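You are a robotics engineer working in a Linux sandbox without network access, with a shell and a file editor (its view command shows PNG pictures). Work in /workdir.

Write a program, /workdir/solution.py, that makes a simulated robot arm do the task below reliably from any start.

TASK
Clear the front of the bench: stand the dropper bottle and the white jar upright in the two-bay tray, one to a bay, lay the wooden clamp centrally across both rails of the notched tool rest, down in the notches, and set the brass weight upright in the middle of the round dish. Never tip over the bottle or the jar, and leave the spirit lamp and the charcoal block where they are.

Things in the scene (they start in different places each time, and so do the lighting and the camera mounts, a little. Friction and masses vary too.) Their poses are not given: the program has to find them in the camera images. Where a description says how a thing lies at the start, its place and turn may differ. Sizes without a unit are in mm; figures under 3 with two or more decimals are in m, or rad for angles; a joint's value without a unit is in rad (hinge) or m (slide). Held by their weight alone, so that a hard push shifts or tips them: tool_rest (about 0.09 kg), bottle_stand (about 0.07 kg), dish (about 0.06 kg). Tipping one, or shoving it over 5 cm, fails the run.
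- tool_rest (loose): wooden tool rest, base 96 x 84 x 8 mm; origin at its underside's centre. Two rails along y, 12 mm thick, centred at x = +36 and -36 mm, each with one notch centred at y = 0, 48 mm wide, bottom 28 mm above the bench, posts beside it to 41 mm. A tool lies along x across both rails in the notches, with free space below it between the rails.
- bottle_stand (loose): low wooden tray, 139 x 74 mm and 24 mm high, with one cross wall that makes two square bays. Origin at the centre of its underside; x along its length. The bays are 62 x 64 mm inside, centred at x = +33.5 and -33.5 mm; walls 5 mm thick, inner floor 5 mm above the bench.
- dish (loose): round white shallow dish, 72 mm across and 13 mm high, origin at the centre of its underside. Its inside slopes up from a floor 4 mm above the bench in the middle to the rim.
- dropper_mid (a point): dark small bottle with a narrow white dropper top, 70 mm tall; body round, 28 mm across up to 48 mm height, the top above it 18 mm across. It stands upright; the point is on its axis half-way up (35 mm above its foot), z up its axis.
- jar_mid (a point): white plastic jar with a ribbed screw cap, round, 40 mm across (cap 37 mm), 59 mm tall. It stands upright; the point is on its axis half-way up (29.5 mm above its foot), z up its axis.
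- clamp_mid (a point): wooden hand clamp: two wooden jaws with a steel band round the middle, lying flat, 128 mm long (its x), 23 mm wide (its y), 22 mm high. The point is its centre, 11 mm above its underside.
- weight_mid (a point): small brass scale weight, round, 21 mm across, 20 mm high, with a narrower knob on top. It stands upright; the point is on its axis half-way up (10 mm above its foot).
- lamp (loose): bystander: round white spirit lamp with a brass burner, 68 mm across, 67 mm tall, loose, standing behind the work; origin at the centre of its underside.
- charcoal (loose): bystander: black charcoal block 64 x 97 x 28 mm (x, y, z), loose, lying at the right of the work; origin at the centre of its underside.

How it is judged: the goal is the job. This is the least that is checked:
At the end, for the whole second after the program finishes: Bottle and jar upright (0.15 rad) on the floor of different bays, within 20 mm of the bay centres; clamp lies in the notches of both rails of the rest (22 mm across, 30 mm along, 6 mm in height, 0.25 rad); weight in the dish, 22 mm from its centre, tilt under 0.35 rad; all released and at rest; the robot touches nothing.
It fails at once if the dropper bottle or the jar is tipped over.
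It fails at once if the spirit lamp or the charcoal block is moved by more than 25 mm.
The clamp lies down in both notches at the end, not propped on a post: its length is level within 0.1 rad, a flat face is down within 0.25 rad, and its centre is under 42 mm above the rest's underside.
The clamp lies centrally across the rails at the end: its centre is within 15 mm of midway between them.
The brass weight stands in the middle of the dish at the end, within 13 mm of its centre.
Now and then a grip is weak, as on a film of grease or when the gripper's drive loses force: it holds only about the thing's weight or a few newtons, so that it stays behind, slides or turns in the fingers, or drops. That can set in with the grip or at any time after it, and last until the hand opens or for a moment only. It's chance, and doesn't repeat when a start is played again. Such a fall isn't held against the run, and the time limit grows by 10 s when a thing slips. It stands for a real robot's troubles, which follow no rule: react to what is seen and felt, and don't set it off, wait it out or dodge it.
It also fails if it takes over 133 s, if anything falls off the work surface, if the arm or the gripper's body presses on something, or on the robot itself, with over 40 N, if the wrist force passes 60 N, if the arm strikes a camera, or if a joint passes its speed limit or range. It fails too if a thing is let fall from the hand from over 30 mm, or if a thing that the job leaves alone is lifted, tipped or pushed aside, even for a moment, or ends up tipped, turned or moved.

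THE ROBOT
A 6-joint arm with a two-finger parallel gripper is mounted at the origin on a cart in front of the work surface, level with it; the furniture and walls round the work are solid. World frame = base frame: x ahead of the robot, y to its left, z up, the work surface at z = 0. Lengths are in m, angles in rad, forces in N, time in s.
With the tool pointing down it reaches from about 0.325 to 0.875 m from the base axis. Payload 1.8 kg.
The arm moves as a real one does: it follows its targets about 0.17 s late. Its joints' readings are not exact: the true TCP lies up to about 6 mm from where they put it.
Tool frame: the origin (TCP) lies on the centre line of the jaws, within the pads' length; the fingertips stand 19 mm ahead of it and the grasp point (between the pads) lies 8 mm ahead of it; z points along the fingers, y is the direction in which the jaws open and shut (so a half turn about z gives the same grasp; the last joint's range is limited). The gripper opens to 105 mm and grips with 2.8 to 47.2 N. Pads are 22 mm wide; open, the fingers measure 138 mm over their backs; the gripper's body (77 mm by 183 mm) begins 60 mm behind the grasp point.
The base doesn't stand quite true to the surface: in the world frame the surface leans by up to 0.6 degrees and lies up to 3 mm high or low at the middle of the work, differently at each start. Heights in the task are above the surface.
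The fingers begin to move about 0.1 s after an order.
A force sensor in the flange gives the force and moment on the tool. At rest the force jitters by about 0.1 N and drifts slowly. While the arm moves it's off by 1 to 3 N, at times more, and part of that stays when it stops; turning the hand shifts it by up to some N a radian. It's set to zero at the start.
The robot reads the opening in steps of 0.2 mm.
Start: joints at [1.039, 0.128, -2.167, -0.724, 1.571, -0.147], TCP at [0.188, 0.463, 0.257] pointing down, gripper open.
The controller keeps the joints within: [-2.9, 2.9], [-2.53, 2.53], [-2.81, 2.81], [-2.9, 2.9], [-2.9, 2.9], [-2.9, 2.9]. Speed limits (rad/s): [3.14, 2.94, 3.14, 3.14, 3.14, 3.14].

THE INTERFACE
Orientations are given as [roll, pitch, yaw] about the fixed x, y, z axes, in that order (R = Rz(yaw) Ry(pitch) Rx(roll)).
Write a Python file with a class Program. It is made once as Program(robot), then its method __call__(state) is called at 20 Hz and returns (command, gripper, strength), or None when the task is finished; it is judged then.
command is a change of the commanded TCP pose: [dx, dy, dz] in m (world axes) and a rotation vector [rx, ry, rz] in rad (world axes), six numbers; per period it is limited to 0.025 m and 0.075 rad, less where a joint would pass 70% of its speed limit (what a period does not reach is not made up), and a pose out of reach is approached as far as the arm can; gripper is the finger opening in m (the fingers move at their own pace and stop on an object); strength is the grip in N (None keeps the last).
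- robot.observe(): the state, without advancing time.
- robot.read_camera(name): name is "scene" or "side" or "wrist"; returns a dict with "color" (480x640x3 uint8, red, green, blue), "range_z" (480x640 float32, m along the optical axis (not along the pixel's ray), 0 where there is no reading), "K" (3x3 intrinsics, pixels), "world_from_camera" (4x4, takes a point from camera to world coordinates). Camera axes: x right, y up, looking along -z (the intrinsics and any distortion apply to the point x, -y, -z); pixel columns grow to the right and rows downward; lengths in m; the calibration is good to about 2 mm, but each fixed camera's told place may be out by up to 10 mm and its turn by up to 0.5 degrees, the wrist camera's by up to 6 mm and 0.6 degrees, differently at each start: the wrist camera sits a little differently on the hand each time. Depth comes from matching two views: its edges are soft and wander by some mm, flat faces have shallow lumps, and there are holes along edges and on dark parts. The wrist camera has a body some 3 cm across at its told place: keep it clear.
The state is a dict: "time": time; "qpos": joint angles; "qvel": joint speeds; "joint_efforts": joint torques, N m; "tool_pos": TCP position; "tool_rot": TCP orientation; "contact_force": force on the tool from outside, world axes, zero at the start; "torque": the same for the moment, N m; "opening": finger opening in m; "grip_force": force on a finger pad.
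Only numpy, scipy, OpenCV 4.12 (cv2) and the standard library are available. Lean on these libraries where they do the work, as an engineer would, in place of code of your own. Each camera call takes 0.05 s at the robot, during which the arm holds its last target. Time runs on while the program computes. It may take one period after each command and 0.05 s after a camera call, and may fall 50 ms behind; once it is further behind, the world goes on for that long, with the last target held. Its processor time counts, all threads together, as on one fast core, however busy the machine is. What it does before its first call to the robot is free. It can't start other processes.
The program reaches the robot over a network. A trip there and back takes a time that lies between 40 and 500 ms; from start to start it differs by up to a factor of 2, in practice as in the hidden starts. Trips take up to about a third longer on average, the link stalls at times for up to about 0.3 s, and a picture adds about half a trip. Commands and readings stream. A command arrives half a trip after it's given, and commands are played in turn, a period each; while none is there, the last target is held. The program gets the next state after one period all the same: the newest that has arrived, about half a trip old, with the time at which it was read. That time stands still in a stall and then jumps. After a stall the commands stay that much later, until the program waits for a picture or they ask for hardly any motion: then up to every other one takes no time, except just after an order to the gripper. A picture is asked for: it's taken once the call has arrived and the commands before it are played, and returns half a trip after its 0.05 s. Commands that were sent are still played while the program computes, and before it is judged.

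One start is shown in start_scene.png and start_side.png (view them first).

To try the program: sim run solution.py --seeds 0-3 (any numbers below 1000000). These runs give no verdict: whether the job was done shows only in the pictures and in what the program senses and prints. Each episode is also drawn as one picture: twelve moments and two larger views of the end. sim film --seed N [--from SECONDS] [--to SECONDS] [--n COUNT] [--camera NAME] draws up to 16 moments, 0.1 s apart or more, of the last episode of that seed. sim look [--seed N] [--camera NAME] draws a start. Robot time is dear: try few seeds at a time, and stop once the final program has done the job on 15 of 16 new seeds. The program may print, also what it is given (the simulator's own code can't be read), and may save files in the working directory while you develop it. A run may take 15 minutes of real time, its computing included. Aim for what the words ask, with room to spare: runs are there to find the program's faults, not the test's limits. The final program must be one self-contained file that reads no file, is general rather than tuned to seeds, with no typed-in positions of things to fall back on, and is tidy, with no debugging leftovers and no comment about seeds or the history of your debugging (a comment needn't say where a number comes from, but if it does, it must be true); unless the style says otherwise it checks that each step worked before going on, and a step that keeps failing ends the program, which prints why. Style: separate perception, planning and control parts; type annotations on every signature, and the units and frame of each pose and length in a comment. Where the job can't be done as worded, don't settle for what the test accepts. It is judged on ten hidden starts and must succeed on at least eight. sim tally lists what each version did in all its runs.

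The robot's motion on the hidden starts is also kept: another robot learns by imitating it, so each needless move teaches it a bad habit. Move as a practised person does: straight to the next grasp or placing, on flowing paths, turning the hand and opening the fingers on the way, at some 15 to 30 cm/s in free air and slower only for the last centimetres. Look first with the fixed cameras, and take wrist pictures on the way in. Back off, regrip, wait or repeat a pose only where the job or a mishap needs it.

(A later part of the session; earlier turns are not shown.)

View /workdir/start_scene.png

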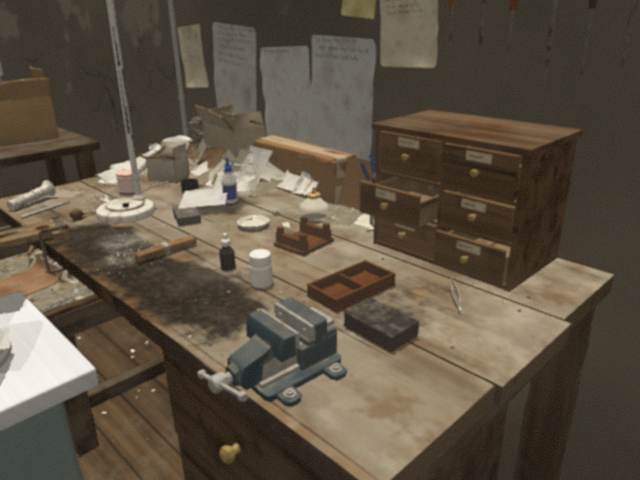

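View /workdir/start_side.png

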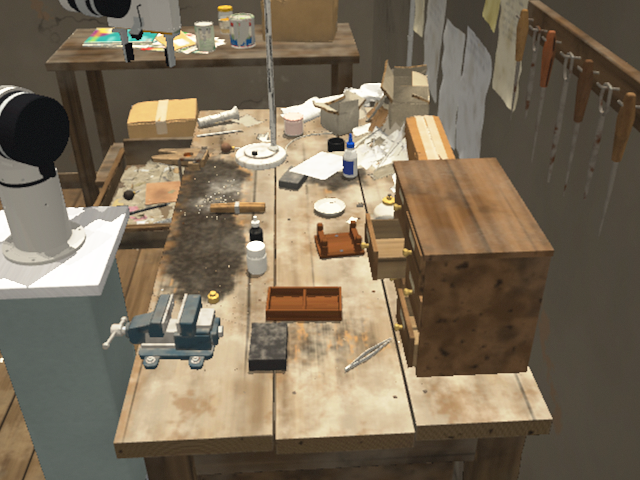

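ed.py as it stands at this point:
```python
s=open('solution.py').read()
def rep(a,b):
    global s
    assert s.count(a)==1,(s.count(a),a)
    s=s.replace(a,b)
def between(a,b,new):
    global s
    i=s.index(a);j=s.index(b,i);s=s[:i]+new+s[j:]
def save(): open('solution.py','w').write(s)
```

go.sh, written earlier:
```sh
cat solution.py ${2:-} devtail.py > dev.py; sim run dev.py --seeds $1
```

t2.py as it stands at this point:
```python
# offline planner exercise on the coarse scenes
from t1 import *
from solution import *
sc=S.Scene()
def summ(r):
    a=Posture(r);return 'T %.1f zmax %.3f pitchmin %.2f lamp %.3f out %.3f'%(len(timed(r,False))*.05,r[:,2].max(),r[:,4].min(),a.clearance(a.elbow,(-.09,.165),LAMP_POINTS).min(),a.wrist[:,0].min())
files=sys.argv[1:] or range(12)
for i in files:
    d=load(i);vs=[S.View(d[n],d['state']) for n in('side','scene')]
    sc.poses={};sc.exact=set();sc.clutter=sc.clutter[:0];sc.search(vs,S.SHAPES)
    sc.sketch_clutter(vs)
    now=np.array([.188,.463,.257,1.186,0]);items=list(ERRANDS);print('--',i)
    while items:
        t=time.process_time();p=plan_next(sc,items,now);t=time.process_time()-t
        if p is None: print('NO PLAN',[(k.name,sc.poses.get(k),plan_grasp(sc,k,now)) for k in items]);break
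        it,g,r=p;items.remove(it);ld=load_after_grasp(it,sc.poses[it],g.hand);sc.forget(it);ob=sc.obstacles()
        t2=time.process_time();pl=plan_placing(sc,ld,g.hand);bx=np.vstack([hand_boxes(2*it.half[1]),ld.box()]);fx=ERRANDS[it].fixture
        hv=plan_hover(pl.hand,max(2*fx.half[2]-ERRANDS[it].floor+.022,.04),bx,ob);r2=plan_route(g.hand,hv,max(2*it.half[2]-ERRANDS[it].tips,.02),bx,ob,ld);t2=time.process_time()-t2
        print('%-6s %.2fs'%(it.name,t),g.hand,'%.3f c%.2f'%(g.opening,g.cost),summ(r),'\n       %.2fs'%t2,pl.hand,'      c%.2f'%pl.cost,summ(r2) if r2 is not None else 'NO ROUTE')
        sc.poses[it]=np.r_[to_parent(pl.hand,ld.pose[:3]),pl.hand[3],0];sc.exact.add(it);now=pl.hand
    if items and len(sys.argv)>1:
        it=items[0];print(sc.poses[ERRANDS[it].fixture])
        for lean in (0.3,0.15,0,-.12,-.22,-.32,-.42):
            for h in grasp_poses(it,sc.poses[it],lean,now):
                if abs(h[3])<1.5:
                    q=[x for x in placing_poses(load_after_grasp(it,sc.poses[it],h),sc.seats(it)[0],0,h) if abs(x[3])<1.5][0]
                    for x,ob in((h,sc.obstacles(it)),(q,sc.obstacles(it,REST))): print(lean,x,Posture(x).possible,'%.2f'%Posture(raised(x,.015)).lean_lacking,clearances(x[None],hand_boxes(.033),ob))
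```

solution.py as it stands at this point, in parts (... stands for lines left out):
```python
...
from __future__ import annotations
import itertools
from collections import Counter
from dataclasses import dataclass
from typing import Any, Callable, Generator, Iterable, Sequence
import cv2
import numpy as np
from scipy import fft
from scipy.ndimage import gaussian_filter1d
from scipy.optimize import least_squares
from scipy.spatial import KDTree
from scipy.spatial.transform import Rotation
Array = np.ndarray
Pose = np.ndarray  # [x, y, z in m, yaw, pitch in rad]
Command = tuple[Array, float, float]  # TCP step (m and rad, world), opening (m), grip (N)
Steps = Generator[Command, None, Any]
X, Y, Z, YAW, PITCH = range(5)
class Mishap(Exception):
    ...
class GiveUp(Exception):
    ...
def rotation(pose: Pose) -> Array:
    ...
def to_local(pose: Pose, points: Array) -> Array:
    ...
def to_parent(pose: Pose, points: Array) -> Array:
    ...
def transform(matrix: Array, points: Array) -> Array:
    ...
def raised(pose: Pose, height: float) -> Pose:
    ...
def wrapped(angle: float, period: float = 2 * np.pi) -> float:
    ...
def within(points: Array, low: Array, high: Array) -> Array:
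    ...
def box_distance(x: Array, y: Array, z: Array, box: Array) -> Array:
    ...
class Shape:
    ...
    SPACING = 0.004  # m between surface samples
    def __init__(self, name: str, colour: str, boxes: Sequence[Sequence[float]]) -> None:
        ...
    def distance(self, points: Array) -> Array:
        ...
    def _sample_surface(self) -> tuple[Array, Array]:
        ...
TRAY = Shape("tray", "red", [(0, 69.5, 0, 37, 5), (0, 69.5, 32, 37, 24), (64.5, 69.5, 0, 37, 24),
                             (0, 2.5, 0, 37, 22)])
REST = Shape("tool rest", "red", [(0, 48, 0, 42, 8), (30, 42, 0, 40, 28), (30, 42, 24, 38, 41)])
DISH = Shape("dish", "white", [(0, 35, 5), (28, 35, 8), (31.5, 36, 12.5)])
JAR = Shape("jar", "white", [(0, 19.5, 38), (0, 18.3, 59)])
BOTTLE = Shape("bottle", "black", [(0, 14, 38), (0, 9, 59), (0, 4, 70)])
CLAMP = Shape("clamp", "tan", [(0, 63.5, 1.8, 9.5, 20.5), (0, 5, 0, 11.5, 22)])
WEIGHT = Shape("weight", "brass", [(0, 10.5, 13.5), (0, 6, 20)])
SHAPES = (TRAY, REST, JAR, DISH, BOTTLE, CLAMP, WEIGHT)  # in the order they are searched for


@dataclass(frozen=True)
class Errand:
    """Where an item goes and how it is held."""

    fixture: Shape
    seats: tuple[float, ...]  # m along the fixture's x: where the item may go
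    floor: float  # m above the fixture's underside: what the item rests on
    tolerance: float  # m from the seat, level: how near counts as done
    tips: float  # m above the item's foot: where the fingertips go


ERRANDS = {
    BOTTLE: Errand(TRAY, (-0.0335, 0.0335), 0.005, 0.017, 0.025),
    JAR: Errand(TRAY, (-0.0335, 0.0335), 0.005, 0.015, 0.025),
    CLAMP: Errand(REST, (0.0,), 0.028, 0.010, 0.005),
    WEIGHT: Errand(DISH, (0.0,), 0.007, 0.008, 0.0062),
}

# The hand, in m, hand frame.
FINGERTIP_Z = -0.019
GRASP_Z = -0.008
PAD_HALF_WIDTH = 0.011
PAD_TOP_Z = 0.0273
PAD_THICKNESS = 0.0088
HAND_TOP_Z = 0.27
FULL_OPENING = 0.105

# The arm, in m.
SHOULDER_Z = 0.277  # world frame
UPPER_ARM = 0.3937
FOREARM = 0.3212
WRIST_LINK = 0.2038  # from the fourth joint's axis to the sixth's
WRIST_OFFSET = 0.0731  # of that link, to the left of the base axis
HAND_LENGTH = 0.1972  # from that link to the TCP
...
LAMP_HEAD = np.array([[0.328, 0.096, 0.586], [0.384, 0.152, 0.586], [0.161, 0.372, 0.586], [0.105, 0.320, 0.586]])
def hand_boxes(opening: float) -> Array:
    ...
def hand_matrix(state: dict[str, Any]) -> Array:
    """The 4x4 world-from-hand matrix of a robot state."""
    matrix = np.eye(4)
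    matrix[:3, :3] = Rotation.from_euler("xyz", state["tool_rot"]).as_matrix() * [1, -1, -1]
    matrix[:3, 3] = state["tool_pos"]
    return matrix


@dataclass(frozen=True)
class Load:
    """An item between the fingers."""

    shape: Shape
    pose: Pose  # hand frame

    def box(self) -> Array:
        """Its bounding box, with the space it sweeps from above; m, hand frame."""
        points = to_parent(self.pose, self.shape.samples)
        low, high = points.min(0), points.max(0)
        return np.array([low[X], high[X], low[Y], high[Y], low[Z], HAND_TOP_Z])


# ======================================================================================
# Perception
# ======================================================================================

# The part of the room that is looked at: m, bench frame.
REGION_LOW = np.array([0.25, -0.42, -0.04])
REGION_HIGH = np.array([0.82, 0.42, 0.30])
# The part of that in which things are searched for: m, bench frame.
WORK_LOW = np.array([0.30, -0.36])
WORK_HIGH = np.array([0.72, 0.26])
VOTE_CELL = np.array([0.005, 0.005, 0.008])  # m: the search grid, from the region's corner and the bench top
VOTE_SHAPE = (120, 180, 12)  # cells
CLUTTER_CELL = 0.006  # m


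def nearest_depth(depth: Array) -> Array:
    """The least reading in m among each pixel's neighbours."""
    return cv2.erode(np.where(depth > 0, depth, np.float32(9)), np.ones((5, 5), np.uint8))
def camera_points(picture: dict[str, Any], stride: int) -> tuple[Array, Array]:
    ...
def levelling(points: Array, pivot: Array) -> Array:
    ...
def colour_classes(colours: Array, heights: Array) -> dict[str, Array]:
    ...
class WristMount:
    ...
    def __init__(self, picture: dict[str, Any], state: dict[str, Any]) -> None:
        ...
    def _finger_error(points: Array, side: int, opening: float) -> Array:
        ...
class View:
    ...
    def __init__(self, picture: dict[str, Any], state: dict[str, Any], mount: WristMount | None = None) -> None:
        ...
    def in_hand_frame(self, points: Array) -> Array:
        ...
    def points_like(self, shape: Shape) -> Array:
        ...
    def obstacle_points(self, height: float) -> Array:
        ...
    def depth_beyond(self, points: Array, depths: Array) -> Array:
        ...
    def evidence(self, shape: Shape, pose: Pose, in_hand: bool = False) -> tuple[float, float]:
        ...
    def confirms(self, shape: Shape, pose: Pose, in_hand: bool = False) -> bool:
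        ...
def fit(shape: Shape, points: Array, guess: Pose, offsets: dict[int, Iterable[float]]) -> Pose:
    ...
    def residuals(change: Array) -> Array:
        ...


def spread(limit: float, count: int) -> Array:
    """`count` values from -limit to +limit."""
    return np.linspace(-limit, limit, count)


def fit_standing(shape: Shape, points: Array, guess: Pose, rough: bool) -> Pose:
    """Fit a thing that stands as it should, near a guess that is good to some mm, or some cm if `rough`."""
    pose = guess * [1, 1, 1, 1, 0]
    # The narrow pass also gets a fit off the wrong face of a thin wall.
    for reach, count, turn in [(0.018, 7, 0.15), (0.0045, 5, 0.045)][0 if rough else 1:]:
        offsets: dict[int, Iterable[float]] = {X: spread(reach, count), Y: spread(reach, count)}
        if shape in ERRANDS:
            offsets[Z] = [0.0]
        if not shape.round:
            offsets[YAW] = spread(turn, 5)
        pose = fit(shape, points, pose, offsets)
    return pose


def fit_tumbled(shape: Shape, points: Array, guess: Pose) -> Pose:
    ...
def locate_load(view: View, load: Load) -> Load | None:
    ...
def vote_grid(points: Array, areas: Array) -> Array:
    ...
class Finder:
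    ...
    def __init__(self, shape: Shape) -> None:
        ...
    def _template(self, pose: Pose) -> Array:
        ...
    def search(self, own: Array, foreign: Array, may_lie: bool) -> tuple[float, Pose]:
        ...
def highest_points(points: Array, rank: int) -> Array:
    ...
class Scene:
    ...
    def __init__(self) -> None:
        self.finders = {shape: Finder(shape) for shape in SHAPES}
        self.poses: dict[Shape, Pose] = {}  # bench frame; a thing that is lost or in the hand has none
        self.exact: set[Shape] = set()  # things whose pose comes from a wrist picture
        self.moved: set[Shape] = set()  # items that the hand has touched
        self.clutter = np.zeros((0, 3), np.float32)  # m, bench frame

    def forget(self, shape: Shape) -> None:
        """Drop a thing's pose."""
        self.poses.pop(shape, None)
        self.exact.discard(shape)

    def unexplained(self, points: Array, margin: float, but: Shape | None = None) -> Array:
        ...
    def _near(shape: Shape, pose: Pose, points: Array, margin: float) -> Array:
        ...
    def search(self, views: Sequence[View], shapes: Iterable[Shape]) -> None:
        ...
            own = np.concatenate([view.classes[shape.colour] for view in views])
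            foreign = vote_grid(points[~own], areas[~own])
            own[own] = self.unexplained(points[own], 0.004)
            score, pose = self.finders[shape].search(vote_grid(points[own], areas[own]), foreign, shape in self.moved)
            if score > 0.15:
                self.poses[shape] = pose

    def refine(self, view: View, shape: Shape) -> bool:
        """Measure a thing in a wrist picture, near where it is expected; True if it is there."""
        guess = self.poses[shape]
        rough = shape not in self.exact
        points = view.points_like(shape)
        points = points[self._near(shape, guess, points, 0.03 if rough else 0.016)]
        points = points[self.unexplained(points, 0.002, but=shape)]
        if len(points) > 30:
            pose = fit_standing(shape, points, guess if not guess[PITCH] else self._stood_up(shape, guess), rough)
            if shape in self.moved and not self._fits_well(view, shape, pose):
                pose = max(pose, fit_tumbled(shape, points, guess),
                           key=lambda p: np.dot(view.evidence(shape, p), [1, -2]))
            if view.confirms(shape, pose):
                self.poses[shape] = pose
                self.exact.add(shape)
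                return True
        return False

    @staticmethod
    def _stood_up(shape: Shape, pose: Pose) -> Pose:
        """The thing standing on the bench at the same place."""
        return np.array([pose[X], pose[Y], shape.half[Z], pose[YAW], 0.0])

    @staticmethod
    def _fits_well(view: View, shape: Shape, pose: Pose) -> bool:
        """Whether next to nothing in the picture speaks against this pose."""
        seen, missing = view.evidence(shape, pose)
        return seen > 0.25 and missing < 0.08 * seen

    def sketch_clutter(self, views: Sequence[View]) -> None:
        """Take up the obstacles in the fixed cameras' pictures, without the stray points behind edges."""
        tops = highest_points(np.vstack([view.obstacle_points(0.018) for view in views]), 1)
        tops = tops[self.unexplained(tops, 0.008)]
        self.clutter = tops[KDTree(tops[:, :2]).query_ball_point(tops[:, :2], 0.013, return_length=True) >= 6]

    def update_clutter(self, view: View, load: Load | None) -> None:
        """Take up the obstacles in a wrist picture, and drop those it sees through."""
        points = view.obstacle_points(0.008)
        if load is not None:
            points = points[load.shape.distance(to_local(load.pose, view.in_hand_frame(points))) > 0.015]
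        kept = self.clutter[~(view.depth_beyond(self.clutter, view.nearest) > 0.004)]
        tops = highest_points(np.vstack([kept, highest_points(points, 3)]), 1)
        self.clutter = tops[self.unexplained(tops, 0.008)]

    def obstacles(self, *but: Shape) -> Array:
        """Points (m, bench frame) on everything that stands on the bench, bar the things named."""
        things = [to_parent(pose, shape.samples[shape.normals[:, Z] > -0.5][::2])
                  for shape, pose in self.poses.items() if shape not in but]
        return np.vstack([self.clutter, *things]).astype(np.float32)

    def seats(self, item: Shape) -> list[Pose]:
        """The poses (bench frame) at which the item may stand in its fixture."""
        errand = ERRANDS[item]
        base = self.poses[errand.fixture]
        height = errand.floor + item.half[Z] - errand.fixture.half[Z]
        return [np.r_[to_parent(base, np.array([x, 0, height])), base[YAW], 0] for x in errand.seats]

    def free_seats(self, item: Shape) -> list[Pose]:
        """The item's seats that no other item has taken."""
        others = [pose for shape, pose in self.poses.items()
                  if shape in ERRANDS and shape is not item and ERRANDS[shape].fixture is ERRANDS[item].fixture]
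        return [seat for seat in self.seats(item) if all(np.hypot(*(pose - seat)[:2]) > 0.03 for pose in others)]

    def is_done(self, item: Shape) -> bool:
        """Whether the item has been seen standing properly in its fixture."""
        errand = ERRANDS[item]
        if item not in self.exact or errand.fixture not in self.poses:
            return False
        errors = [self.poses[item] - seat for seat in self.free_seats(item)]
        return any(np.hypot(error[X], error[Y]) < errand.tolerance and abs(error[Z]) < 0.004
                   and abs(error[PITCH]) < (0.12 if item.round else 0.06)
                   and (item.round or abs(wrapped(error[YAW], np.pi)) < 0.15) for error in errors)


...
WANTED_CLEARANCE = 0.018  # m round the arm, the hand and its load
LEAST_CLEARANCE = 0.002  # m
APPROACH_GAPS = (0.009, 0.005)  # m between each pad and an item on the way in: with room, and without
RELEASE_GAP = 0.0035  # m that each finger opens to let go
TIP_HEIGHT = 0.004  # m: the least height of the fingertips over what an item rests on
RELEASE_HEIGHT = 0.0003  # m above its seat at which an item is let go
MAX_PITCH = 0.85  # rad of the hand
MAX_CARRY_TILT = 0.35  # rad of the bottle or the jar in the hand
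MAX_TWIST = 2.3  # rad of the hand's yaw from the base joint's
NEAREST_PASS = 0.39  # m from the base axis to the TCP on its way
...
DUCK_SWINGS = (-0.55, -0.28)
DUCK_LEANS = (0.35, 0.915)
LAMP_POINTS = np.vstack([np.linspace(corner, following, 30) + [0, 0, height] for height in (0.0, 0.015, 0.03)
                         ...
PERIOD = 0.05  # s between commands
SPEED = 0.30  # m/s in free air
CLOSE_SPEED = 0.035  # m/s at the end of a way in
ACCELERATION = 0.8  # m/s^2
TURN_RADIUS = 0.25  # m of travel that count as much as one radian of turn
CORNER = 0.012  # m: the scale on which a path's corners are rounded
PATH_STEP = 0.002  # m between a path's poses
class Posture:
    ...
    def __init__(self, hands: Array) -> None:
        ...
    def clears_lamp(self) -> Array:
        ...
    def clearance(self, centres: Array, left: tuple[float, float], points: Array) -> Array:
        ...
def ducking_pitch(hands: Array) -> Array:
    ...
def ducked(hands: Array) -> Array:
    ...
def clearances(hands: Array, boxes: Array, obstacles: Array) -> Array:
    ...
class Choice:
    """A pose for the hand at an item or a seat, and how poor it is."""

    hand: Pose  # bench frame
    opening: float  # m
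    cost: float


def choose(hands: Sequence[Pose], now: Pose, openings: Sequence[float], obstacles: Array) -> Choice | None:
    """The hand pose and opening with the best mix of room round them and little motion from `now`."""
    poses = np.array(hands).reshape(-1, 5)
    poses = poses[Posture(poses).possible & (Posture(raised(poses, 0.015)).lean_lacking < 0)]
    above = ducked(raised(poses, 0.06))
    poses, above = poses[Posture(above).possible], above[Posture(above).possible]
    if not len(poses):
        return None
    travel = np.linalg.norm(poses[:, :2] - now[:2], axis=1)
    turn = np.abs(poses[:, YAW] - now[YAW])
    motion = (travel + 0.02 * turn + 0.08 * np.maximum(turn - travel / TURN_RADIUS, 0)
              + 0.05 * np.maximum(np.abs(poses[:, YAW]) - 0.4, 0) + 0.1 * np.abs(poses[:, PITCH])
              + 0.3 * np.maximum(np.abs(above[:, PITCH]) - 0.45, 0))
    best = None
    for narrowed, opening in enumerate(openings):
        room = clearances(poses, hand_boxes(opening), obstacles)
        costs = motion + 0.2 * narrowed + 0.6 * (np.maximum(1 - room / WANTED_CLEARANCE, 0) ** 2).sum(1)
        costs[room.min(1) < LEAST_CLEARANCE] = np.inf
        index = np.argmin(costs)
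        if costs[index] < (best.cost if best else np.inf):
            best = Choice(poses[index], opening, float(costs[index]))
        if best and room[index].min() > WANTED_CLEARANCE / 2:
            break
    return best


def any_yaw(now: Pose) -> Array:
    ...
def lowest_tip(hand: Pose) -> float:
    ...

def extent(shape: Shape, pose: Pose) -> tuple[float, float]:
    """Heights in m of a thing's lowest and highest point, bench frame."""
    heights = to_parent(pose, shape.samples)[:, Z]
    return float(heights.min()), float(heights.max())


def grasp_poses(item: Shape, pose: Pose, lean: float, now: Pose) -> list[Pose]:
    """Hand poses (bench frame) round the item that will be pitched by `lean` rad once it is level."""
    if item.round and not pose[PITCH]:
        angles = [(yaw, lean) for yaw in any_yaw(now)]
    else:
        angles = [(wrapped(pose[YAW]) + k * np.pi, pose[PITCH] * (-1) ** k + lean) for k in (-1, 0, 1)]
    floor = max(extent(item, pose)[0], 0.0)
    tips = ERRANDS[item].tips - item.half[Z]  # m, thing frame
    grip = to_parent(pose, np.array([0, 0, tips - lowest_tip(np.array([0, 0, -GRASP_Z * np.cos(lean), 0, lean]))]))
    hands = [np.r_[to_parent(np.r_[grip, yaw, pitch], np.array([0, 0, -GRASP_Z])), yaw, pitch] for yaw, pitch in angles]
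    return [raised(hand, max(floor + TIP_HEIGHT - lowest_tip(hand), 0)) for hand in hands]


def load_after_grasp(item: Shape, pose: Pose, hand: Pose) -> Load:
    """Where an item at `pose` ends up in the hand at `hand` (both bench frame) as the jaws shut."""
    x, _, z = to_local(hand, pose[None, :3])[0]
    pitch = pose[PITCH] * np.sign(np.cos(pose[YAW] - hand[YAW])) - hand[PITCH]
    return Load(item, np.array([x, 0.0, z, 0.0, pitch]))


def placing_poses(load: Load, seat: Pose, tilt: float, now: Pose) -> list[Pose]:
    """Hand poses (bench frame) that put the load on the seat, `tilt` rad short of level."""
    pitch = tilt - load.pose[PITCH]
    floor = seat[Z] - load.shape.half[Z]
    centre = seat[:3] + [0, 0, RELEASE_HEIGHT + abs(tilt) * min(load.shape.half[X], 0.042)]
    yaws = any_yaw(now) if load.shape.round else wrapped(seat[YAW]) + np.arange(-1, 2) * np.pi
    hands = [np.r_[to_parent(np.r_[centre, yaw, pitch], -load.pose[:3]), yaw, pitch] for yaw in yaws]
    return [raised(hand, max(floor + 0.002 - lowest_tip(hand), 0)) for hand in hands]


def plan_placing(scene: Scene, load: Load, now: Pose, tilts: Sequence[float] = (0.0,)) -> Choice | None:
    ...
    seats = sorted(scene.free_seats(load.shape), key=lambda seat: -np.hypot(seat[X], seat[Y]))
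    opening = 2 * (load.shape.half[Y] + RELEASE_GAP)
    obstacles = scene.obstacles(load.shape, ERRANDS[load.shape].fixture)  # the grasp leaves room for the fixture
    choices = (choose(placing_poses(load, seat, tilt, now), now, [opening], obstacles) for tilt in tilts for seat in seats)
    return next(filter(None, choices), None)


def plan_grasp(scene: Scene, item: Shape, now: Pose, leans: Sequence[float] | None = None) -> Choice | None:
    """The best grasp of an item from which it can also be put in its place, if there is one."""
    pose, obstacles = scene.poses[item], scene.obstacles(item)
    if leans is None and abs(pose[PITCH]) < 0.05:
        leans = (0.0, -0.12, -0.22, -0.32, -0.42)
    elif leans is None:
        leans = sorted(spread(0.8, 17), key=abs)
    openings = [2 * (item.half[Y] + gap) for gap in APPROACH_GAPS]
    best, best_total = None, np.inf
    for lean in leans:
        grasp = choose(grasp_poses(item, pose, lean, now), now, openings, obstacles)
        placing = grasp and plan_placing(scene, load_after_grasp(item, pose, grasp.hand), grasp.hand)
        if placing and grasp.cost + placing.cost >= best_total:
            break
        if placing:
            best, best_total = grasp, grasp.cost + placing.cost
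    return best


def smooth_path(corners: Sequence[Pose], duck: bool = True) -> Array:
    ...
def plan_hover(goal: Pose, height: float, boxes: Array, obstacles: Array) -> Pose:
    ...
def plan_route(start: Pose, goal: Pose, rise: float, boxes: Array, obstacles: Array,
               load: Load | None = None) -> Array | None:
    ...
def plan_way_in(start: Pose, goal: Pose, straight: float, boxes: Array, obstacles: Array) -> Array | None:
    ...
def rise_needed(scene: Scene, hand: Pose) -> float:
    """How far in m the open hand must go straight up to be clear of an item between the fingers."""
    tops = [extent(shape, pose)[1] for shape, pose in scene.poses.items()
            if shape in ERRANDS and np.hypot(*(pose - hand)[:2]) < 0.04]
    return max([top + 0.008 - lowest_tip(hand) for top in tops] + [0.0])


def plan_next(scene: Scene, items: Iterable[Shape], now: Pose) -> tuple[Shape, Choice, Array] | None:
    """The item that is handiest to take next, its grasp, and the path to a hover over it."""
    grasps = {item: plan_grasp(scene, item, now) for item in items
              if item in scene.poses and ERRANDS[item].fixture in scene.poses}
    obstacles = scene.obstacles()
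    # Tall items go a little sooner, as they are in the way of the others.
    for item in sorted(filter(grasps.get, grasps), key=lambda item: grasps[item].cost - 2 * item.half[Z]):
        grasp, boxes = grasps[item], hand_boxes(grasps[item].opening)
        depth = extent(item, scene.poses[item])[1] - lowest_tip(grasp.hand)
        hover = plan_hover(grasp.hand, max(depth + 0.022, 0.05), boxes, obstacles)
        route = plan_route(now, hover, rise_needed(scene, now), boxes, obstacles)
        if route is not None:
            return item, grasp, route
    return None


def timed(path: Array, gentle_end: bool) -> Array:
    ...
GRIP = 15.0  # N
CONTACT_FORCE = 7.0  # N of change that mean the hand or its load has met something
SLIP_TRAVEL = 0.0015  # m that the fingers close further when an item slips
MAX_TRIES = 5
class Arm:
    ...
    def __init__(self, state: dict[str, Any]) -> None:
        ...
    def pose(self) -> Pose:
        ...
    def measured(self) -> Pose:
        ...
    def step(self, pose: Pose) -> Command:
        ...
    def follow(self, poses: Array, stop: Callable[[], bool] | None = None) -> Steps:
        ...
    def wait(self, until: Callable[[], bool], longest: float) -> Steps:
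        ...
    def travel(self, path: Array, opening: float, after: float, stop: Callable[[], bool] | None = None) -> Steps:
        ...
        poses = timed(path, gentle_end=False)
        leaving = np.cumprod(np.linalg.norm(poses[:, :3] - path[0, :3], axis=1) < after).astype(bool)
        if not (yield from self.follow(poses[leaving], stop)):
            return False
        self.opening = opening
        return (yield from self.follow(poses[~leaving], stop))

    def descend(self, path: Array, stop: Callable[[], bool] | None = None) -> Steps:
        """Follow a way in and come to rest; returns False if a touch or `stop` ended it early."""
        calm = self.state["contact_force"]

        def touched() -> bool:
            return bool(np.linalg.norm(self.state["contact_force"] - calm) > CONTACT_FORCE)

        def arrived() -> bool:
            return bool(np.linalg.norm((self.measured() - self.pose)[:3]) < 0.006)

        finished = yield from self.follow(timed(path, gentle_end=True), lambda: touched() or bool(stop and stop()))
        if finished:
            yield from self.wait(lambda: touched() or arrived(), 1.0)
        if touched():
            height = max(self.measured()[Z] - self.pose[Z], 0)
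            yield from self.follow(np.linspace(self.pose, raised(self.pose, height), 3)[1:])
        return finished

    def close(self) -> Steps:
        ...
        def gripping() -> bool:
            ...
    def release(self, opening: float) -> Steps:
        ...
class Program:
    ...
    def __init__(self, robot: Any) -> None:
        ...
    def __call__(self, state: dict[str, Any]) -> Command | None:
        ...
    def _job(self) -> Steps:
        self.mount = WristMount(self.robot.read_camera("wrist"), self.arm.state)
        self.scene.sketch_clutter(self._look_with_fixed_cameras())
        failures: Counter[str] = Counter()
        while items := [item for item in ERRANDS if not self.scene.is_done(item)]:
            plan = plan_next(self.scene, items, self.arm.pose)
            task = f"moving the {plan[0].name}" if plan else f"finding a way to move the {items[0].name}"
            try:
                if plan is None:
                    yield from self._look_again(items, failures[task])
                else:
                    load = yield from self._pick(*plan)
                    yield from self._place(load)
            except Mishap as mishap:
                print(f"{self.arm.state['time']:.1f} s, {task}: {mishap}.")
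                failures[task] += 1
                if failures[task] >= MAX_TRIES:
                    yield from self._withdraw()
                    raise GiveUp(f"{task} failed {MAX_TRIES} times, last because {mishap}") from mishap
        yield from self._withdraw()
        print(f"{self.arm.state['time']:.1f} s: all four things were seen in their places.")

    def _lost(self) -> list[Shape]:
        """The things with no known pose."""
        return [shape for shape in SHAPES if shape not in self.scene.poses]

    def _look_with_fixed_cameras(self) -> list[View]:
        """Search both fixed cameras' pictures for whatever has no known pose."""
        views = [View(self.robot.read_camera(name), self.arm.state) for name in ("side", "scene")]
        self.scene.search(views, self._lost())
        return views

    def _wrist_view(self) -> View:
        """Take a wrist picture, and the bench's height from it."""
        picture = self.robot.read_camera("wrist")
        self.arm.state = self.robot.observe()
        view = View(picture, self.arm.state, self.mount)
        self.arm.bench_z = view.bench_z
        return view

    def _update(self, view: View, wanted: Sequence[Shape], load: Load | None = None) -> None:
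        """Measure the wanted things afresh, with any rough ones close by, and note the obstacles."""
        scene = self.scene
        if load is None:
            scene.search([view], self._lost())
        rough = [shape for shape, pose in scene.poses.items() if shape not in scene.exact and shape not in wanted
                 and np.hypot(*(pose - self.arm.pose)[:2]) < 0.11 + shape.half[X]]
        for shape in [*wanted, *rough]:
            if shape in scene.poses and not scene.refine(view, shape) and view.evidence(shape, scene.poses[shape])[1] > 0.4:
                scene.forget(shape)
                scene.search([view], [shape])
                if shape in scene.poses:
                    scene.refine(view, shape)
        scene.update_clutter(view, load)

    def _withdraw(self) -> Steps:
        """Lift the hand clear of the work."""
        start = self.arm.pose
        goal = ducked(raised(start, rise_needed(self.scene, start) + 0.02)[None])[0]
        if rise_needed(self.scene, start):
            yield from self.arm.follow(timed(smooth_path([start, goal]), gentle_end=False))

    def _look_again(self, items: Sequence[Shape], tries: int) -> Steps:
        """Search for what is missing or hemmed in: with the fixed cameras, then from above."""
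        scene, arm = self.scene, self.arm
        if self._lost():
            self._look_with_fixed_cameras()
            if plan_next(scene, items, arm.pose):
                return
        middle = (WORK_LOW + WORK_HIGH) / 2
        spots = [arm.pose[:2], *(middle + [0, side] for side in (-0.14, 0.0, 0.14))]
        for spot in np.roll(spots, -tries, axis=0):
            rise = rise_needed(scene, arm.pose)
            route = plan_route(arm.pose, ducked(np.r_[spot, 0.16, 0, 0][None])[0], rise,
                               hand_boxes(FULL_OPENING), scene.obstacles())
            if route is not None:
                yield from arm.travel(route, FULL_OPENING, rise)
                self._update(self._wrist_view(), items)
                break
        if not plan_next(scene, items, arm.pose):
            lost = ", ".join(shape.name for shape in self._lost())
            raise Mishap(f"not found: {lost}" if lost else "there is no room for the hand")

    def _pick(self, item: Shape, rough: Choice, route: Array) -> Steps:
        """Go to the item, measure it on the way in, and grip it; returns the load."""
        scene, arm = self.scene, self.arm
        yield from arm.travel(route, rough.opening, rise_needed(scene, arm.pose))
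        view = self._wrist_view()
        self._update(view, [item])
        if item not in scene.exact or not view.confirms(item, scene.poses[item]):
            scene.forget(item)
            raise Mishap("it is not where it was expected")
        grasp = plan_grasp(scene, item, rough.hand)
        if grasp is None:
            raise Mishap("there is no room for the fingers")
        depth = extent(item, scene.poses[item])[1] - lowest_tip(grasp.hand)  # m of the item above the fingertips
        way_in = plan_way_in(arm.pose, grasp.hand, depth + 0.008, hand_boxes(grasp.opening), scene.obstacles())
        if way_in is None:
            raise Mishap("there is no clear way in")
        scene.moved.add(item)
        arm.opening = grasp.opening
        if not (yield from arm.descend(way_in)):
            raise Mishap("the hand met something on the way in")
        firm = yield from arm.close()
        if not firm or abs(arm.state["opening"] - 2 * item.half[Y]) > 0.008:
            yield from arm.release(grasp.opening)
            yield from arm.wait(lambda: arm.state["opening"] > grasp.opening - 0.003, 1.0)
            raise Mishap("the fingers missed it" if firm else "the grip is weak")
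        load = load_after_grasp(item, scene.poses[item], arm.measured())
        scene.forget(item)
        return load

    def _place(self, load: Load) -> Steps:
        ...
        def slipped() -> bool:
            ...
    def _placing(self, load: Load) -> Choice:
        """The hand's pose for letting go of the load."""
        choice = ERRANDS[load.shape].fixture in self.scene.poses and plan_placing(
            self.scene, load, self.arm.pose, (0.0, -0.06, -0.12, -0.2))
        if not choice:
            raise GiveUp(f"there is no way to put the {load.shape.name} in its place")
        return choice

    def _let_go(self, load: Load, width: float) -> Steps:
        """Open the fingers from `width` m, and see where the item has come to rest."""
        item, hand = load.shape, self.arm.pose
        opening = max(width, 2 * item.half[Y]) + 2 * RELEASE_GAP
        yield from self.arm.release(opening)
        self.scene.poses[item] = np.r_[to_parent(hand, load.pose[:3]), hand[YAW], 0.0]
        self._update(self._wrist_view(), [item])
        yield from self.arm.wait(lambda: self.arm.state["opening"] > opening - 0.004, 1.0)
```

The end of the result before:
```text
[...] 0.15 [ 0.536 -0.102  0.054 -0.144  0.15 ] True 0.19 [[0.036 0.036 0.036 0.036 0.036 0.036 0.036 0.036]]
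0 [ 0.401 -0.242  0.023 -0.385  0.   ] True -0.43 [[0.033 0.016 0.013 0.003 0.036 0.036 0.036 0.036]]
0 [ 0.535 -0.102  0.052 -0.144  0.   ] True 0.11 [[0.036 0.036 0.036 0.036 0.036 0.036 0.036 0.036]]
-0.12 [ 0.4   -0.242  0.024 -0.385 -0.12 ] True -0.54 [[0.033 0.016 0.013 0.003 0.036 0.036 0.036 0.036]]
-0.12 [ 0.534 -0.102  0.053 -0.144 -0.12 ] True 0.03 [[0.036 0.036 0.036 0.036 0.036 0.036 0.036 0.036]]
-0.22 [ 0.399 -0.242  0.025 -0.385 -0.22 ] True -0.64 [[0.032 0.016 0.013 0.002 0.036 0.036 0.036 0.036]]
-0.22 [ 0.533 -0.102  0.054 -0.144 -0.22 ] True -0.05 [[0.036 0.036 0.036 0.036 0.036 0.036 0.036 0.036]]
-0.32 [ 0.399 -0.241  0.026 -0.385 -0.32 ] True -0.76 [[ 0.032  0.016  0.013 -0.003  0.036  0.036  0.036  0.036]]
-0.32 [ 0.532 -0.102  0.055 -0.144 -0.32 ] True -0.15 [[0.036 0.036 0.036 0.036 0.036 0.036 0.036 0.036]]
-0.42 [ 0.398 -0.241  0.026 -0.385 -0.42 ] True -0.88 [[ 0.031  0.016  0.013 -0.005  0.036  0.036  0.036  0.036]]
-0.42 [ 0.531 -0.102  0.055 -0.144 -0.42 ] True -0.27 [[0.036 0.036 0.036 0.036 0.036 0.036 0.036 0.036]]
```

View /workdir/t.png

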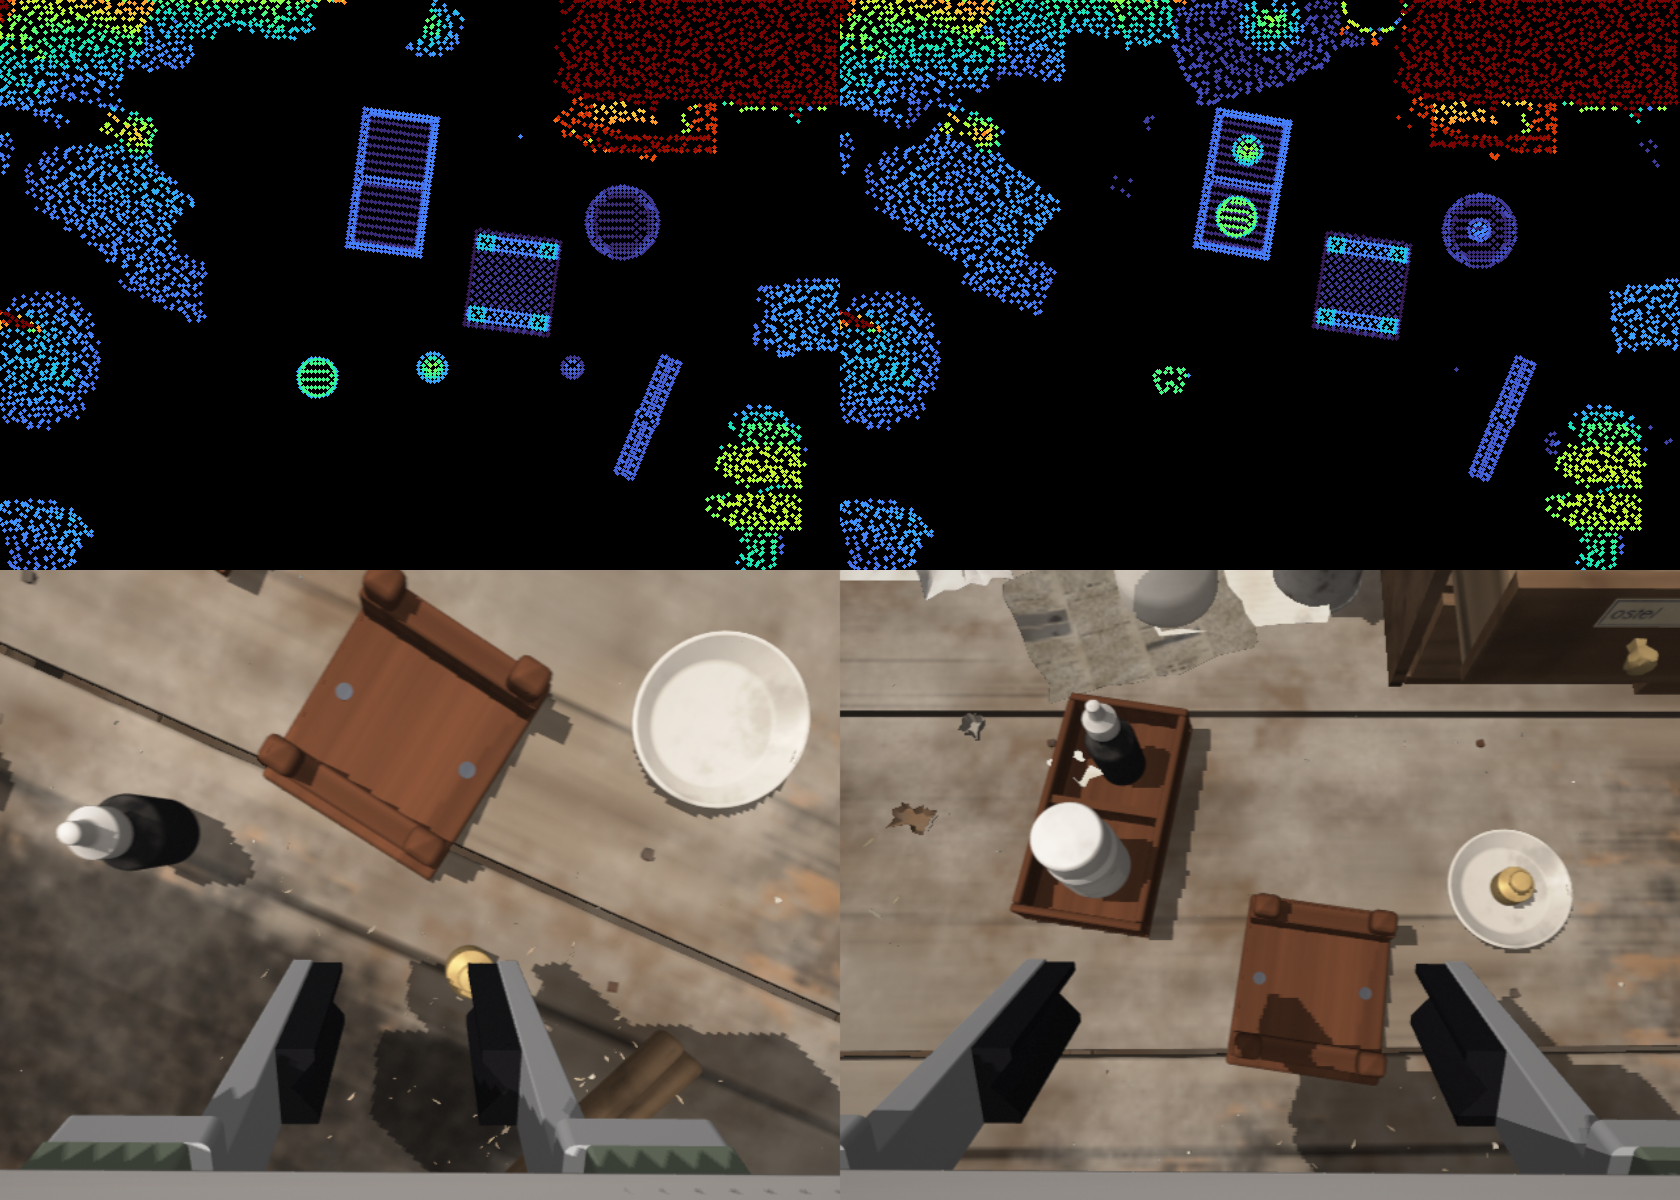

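```bash
cd /workdir; cat > p13.py <<'E'
from ed import *
between("def fit_standing","        offsets: dict[int, Iterable[float]] = {X: spread",'''def fit_standing(shape: Shape, points: Array, guess: Pose) -> Pose:
    """Fit a thing that stands as it should, within some 2 cm of the guess."""
    pose = guess * [1, 1, 1, 1, 0]
    # The second, narrow pass gets a fit off the wrong face of a thin wall.
    for reach, count, turn in ((0.018, 7, 0.15), (0.0045, 5, 0.045)):
''')
between("    def refine(self","    def sketch_clutter",'''    def refine(self, view: View, shape: Shape) -> bool:
        """Measure a thing in a wrist picture, near where it is expected; True if it is there."""
        guess = self.poses[shape]
        points = view.points_like(shape)
        points = points[self._near(shape, guess, points, 0.03)]
        points = points[self.unexplained(points, 0.002, but=shape)]
        if len(points) < 30:
            return False
        pose = fit_standing(shape, points, guess - [0, 0, extent(shape, guess)[0] if guess[PITCH] else 0, 0, 0]
                            if False else guess)
        seen, missing = view.evidence(shape, pose)
        if shape in self.moved and (seen < 0.5 or missing > 0.05):
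            tumbled = fit_tumbled(shape, points, guess)
            if np.dot(view.evidence(shape, tumbled), [1, -2]) > seen - 2 * missing + 0.05:
                pose = tumbled
        if not view.confirms(shape, pose):
            return False
        self.poses[shape] = pose
        self.exact.add(shape)
        return True

    def update(self, view: View, wanted: Sequence[Shape], load: Load | None = None) -> None:
        """From a wrist picture, measure the wanted things and rough ones in plain view, look for lost
        ones, and note the obstacles."""
        before, first = dict(self.poses), not self.exact
        for shape in wanted:
            if shape in self.poses and not self.refine(view, shape) and view.evidence(shape, self.poses[shape])[1] > 0.3:
                self.forget(shape)
        for shape in before.keys() - self.exact - set(wanted):
            if sum(view.evidence(shape, before[shape])) > 0.5:
                self.refine(view, shape)
        for shape in self.lost() if load is None else ():
            self.search([view], [shape])
            if shape in self.poses and not self.refine(view, shape) and shape not in wanted:
                self.forget(shape)
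        if first and self.exact & before.keys():
            self._shift_rough(np.mean([self.poses[shape] - before[shape] for shape in self.exact & before.keys()], 0)[:2])
        self._update_clutter(view, load)

    def _shift_rough(self, shift: Array) -> None:
        """Move all that only the fixed cameras have seen by their common error (m, level)."""
        if np.hypot(*shift) < 0.025:
            self.clutter[:, :2] += shift
            for shape in self.poses.keys() - self.exact:
                self.poses[shape] = self.poses[shape] + np.r_[shift, 0, 0, 0]

''')
rep('''guess - [0, 0, extent(shape, guess)[0] if guess[PITCH] else 0, 0, 0]
                            if False else guess)''','''np.r_[guess[:2], shape.half[Z], guess[3:]] if guess[PITCH] else guess)''')
rep("    def update_clutter(","    def _update_clutter(")
rep("    def forget(self",'''    def lost(self) -> list[Shape]:
        """The things with no known pose."""
        return [shape for shape in SHAPES if shape not in self.poses]

    def forget(self''')
between("    def _lost(self)","    def _look_with_fixed","")
between("    def _update(self","    def _withdraw","")
s=None
import ed
ed.s=ed.s.replace("self._lost()","self.scene.lost()").replace("self._update(","self.scene.update(").replace("if self.scene.lost():","if scene.lost():")
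# planning: grasp variants and clamp levelling
rep('''def choose(hands: Sequence[Pose], now: Pose, openings: Sequence[float], obstacles: Array) -> Choice | None:
    """The hand pose and opening with the best mix of room round them and little motion from `now`."""
    poses = np.array(hands).reshape(-1, 5)
    poses = poses[Posture(poses).possible & (Posture(raised(poses, 0.015)).lean_lacking < 0)]
    above = ducked(raised(poses, 0.06))
    poses, above = poses[Posture(above).possible], above[Posture(above).possible]
    if not len(poses):
        return None
''','''def choose(options: Sequence[tuple[Pose, float]], now: Pose, openings: Sequence[float],
           obstacles: Array) -> Choice | None:
    """Of hand poses, each with a cost of its own, and openings (m): the best mix of room round
    them and little motion from `now`."""
    poses, own_costs = (np.array(column) for column in zip(*options))
    above = ducked(raised(poses, 0.06))
    usable = Posture(poses).possible & Posture(above).possible & (Posture(raised(poses, 0.015)).lean_lacking < 0)
    if not usable.any():
        return None
    poses, above, own_costs = poses[usable], above[usable], own_costs[usable]
''')
rep("motion + 0.2 * narrowed","own_costs + motion + 0.2 * narrowed")
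between("def grasp_poses","def load_after_grasp",'''def grasp_options(item: Shape, pose: Pose, lean: float, now: Pose) -> list[tuple[Pose, float]]:
    """Hand poses (bench frame) round the item that will be pitched by `lean` rad once it is level,
    with their costs. In a tight spot the clamp may be held higher, and off its middle."""
    if item.round and not pose[PITCH]:
        angles = [(yaw, lean) for yaw in any_yaw(now)]
    else:
        angles = [(wrapped(pose[YAW]) + k * np.pi, pose[PITCH] * (-1) ** k + lean) for k in (-1, 0, 1)]
    # Where the hand is on the item: m along it, m higher than usual, and the cost of that.
    holds = [(0, 0, 0)] if item.round else [(0, 0, 0), (0, 0.005, 0.1), (0.01, 0.005, 0.15), (-0.01, 0.005, 0.15)]
    floor = max(extent(item, pose)[0], 0.0)
    height = ERRANDS[item].tips - item.half[Z] - lowest_tip(np.array([0, 0, -GRASP_Z * np.cos(lean), 0, lean]))
    options = []
    for (yaw, pitch), (along, higher, cost) in itertools.product(angles, holds):
        grip = to_parent(pose, np.array([along, 0, height + higher]))
        hand = np.r_[to_parent(np.r_[grip, yaw, pitch], np.array([0, 0, -GRASP_Z])), yaw, pitch]
        options.append((raised(hand, max(floor + TIP_HEIGHT - lowest_tip(hand), 0)), cost))
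    return options


''')
between("def placing_poses","def plan_grasp",'''def placing_options(load: Load, seat: Pose, tilt: float, now: Pose) -> list[tuple[Pose, float]]:
    """Hand poses (bench frame) that put the load on the seat `tilt` rad short of level, with their costs.

    A round item rights itself when let go; the clamp turns level in the fingers as it is set down.
    """
    item, pitch = load.shape, tilt - load.pose[PITCH]
    centre = seat[:3] + [0, 0, RELEASE_HEIGHT + abs(tilt) * item.half[X] * item.round]
    yaws = any_yaw(now) if item.round else wrapped(seat[YAW]) + np.arange(-1, 2) * np.pi
    hands = [np.r_[to_parent(np.r_[centre, yaw, pitch], -load.pose[:3]), yaw, pitch] for yaw in yaws]
    return [(raised(hand, max(seat[Z] - item.half[Z] + 0.002 - lowest_tip(hand), 0)), abs(tilt)) for hand in hands]


def plan_placing(scene: Scene, load: Load, seats: Sequence[Pose], now: Pose, most_tilt: float) -> Choice | None:
    """The best hand pose for letting go of the load, tilted as little as may be (`most_tilt` rad at
    most), on the first of the seats (bench frame) that has room."""
    opening = 2 * (load.shape.half[Y] + RELEASE_GAP)
    obstacles = scene.obstacles(load.shape, ERRANDS[load.shape].fixture)  # the grasp leaves room for the fixture
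    tilts = sorted(spread(most_tilt, 1 + 2 * int(np.ceil(most_tilt / 0.08))), key=abs)
    choices = (choose(placing_options(load, seat, tilt, now), now, [opening], obstacles)
               for tilt in tilts for seat in seats)
    return next(filter(None, choices), None)


''')
rep(", leans: Sequence[float] | None = None) ->",") ->")
between("    if leans is None and abs","    openings = [2","    leans = (0.0, -0.12, -0.22, -0.32, -0.42) if abs(pose[PITCH]) < 0.05 else sorted(spread(0.8, 17), key=abs)\n")
rep("choose(grasp_poses(","choose(grasp_options(")
rep("plan_placing(scene, load_after_grasp(item, pose, grasp.hand), grasp.hand)","plan_placing(scene, load_after_grasp(item, pose, grasp.hand),\n                                         scene.free_seats(item), grasp.hand, 0.0)")
between("    def free_seats","    def is_done",'''    def free_seats(self, item: Shape) -> list[Pose]:
        """The item's seats that no other item has taken, the far one first."""
        fixture = ERRANDS[item].fixture
        if fixture not in self.poses:
            return []
        others = [pose for shape, pose in self.poses.items()
                  if shape in ERRANDS and shape is not item and ERRANDS[shape].fixture is fixture]
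        seats = [seat for seat in self.seats(item) if all(np.hypot(*(pose - seat)[:2]) > 0.03 for pose in others)]
        return sorted(seats, key=lambda seat: -np.hypot(seat[X], seat[Y]))

''')
rep("if item not in self.exact or errand.fixture not in self.poses:","if item not in self.exact:")
between("def plan_next","def timed",'''@dataclass(frozen=True)
class Fetch:
    """The way to the next item."""

    item: Shape
    grasp: Pose  # of the hand, bench frame
    route: Array  # hand poses (bench frame) up to a hover over the grasp
    opening: float  # m, at the hover


def plan_next(scene: Scene, items: Iterable[Shape], now: Pose) -> Fetch | None:
    """The way to the item that is handiest to take next, if any can be taken."""
    grasps = {item: plan_grasp(scene, item, now) for item in items if item in scene.poses}
    obstacles = scene.obstacles()
    # Tall items go a little sooner, as they are in the way of the others.
    for item in sorted(filter(grasps.get, grasps), key=lambda item: grasps[item].cost - 2 * item.half[Z]):
        grasp = grasps[item]
        opening = grasp.opening + (0.0 if scene.exact else 0.03)  # wider at first, so as not to hide the item
        depth = extent(item, scene.poses[item])[1] - lowest_tip(grasp.hand)
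        hover = plan_hover(grasp.hand, max(depth + 0.022, 0.05), hand_boxes(opening), obstacles)
        route = plan_route(now, hover, rise_needed(scene, now), hand_boxes(opening), obstacles)
        if route is not None:
            return Fetch(item, grasp.hand, route, opening)
    return None


''')
# control
between("    def descend","    def close",'''    def descend(self, path: Array, stop: Callable[[], bool] = lambda: False) -> Steps:
        """Follow a way in, easing off at a touch; returns whether the hand got all the way down."""
        calm = self.state["contact_force"]

        def touched() -> bool:
            return bool(np.linalg.norm(self.state["contact_force"] - calm) > CONTACT_FORCE)

        def arrived() -> bool:
            return bool(np.linalg.norm((self.measured() - path[-1])[:3]) < 0.006)

        if (yield from self.follow(timed(path, gentle_end=True), lambda: touched() or stop())):
            yield from self.wait(lambda: touched() or arrived(), 1.5)
        down = arrived()
        if touched():
            yield self.step(raised(self.pose, max(self.measured()[Z] - self.pose[Z], 0)))
        return down and not stop()

''')
rep("plan[0].name","plan.item.name")
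rep('''                    load = yield from self._pick(*plan)
                    yield from self._place(load)''','''                    load, origin = yield from self._pick(plan)
                    yield from self._place(load, origin)''')
between("    def _pick(self","    def _let_go",'''    def _pick(self, fetch: Fetch) -> Steps:
        """Go to an item, measure it on the way in, and grip it; returns the load and where it lay."""
        scene, arm, item = self.scene, self.arm, fetch.item
        yield from arm.travel(fetch.route, fetch.opening, rise_needed(scene, arm.pose))
        view = self._wrist_view()
        scene.update(view, [item])
        if item not in scene.exact or not view.confirms(item, scene.poses[item]):
            raise Mishap("it is not where it was expected")
        pose, grasp = scene.poses[item], plan_grasp(scene, item, fetch.grasp)
        if grasp is None:
            raise Mishap("there is no room for the fingers")
        depth = extent(item, pose)[1] - lowest_tip(grasp.hand)  # m of the item above the fingertips
        way_in = plan_way_in(arm.pose, grasp.hand, depth + 0.008, hand_boxes(grasp.opening), scene.obstacles())
        if way_in is None:
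            raise Mishap("there is no clear way in")
        scene.moved.add(item)
        arm.opening = grasp.opening
        if not (yield from arm.descend(way_in)):
            raise Mishap("the hand met something on the way in")
        firm = yield from arm.close()
        if not firm or abs(arm.state["opening"] - 2 * item.half[Y]) > 0.008:
            yield from arm.release(grasp.opening)
            yield from arm.wait(lambda: arm.state["opening"] > grasp.opening - 0.003, 1.0)
            raise Mishap("the fingers missed it" if firm else "the grip is weak")
        scene.forget(item)
        return load_after_grasp(item, pose, arm.measured()), pose

    def _place(self, load: Load, origin: Pose) -> Steps:
        """Carry the load to its fixture, measure both on the way in, set it down and check it."""
        scene, arm, item = self.scene, self.arm, load.shape
        fixture = ERRANDS[item].fixture
        depth = 2 * fixture.half[Z] - ERRANDS[item].floor  # m that the item goes down into the fixture
        rise = max(2 * item.half[Z] - ERRANDS[item].tips, 0.02)
        width, hovering = arm.state["opening"], False

        def slipped() -> bool:
            return arm.state["opening"] < width - SLIP_TRAVEL

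        for attempt in range(2 * MAX_TRIES):
            goal = self._setting_down(load, origin)
            obstacles, boxes = scene.obstacles(), np.vstack([hand_boxes(width), load.box()])
            if hovering or (attempt and np.hypot(*(goal - arm.pose)[:2]) < 0.004):
                path, hovering = plan_way_in(arm.pose, goal, depth + 0.008, boxes, obstacles), False
                if path is not None and (yield from arm.descend(path, slipped)):
                    break
            else:
                hover = plan_hover(goal, max(depth + 0.022, 0.04), boxes, obstacles)
                path = plan_route(arm.pose, hover, rise, boxes, obstacles, load)
                if path is None:
                    raise GiveUp(f"there is no clear way to carry the {item.name}")
                hovering = yield from arm.travel(path, 0.0, 0.0, slipped)
            view = self._wrist_view()
            rise, width = 0.0, arm.state["opening"]
            load = locate_load(view, load) if width > 0.002 else None
            scene.update(view, [fixture], load)
            if load is None:
                raise Mishap("it slipped out of the fingers")
        else:
            raise GiveUp(f"the {item.name} cannot be set down")
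        yield from self._let_go(load, width)
        if not scene.is_done(item):
            raise Mishap(f"it is not yet properly in the {fixture.name}")

    def _setting_down(self, load: Load, origin: Pose) -> Pose:
        """The hand's pose (bench frame) for letting go of the load: in its fixture or, if it has
        turned too far in the fingers for that, back where it lay, to be gripped anew."""
        item = load.shape
        most_tilt = 0.22 if item.round else 0.7
        back = np.array([origin[X], origin[Y], max(extent(item, origin)[0], 0) + item.half[Z], origin[YAW], 0])
        choice = (plan_placing(self.scene, load, self.scene.free_seats(item), self.arm.pose, most_tilt)
                  or plan_placing(self.scene, load, [back], self.arm.pose, 1.6 * most_tilt))
        if choice is None:
            raise GiveUp(f"there is no way to set the {item.name} down as it is held")
        return choice.hand

''')
save()
E
python3 p13.py; sed -i 's/it,g,r=p;/it,r=p.item,p.route;g=plan_grasp(sc,it,now);/; s/plan_placing(sc,ld,g.hand)/plan_placing(sc,ld,sc.free_seats(it),g.hand,0.2)/' t2.py; python3 t2.py | grep -B1 "NO "; mv runs/* old/; bash go.sh 2,4-10 2>&1 | grep -v "drawn"
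```

```text
seed 2: ran (28.99 s, 0.38 s of it while the program computed)
  peaks (forces smoothed over 0.04 s; joint_speed as a share of its limit): {'wrist_N': 4.62, 'joint_speed': 0.38}
  printed:
    27.6 s: all four things were seen in their places.
    /workdir/runs/r15437594.pkl
    bottle [0.1 0.8 0.7]; jar [ 0.4 -0.1  1.4]; clamp [-0.4  0.5 -1.6]; weight [0.1 0.3 0.3]; 
seed 4: ran (31.87 s, 0.42 s of it while the program computed)
  peaks (forces smoothed over 0.04 s; joint_speed as a share of its limit): {'wrist_N': 6.31, 'joint_speed': 0.54}
  printed:
    30.4 s: all four things were seen in their places.
    /workdir/runs/r15430400.pkl
    bottle [0.6 1.1 0.1]; jar [0.1 0.5 1.3]; clamp [ 1.   0.5 -1.4]; weight [0.3 0.2 0.1]; 
seed 5: ran (29.37 s, 0.32 s of it while the program computed)
  peaks (forces smoothed over 0.04 s; joint_speed as a share of its limit): {'wrist_N': 4.34, 'joint_speed': 0.37}
  printed:
    27.9 s: all four things were seen in their places.
    /workdir/runs/r15425668.pkl
    bottle [-0.   1.3  0.1]; jar [0.3 0.2 1.1]; clamp [ 0.3  0.3 -1.4]; weight [0.2 0.6 0. ]; 
seed 6: ran (31.27 s, 0.38 s of it while the program computed)
  peaks (forces smoothed over 0.04 s; joint_speed as a share of its limit): {'wrist_N': 7.04, 'joint_speed': 0.5}
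  printed:
    29.8 s: all four things were seen in their places.
    /workdir/runs/r15439298.pkl
    bottle [-0.4 -0.   0.4]; jar [0.6 0.9 1.3]; clamp [ 0.3  0.9 -1.3]; weight [0.3 0.2 0.2]; 
seed 7: ran (28.87 s, 0.34 s of it while the program computed)
  peaks (forces smoothed over 0.04 s; joint_speed as a share of its limit): {'wrist_N': 4.08, 'joint_speed': 0.64}
  printed:
    27.4 s: all four things were seen in their places.
    /workdir/runs/r15467811.pkl
    bottle [0.5 0.2 0.3]; jar [ 0.6 -0.5  1.3]; clamp [ 1.2 -0.9 -1.3]; weight [0.1 0.5 0.2]; 
seed 8: ran (29.92 s, 0.33 s of it while the program computed)
  peaks (forces smoothed over 0.04 s; joint_speed as a share of its limit): {'wrist_N': 6.03, 'joint_speed': 0.55}
  printed:
    28.4 s: all four things were seen in their places.
    /workdir/runs/r15478230.pkl
    bottle [0.4 0.2 0.1]; jar [1.  0.2 0.5]; clamp [-0.3  0.2 -1.3]; weight [ 0.2 -0.9  0.2]; 
seed 9: ran (30.06 s, 0.32 s of it while the program computed)
  peaks (forces smoothed over 0.04 s; joint_speed as a share of its limit): {'wrist_N': 5.67, 'joint_speed': 0.4}
  printed:
    28.6 s: all four things were seen in their places.
    /workdir/runs/r15505831.pkl
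    bottle [0.  2.2 0.1]; jar [1.2 0.3 0.9]; clamp [ 0.3  0.6 -2.1]; weight [-0.5  0.   0.2]; 
seed 10: ran (31.39 s, 0.35 s of it while the program computed)
  peaks (forces smoothed over 0.04 s; joint_speed as a share of its limit): {'wrist_N': 3.88, 'joint_speed': 0.37}
  printed:
    29.9 s: all four things were seen in their places.
    /workdir/runs/r15491544.pkl
    bottle [0.2 0.2 0.3]; jar [0.6 0.4 1.3]; clamp [-0.2  0.1 -1.5]; weight [0.5 0.5 0.3]; 
8 run
```

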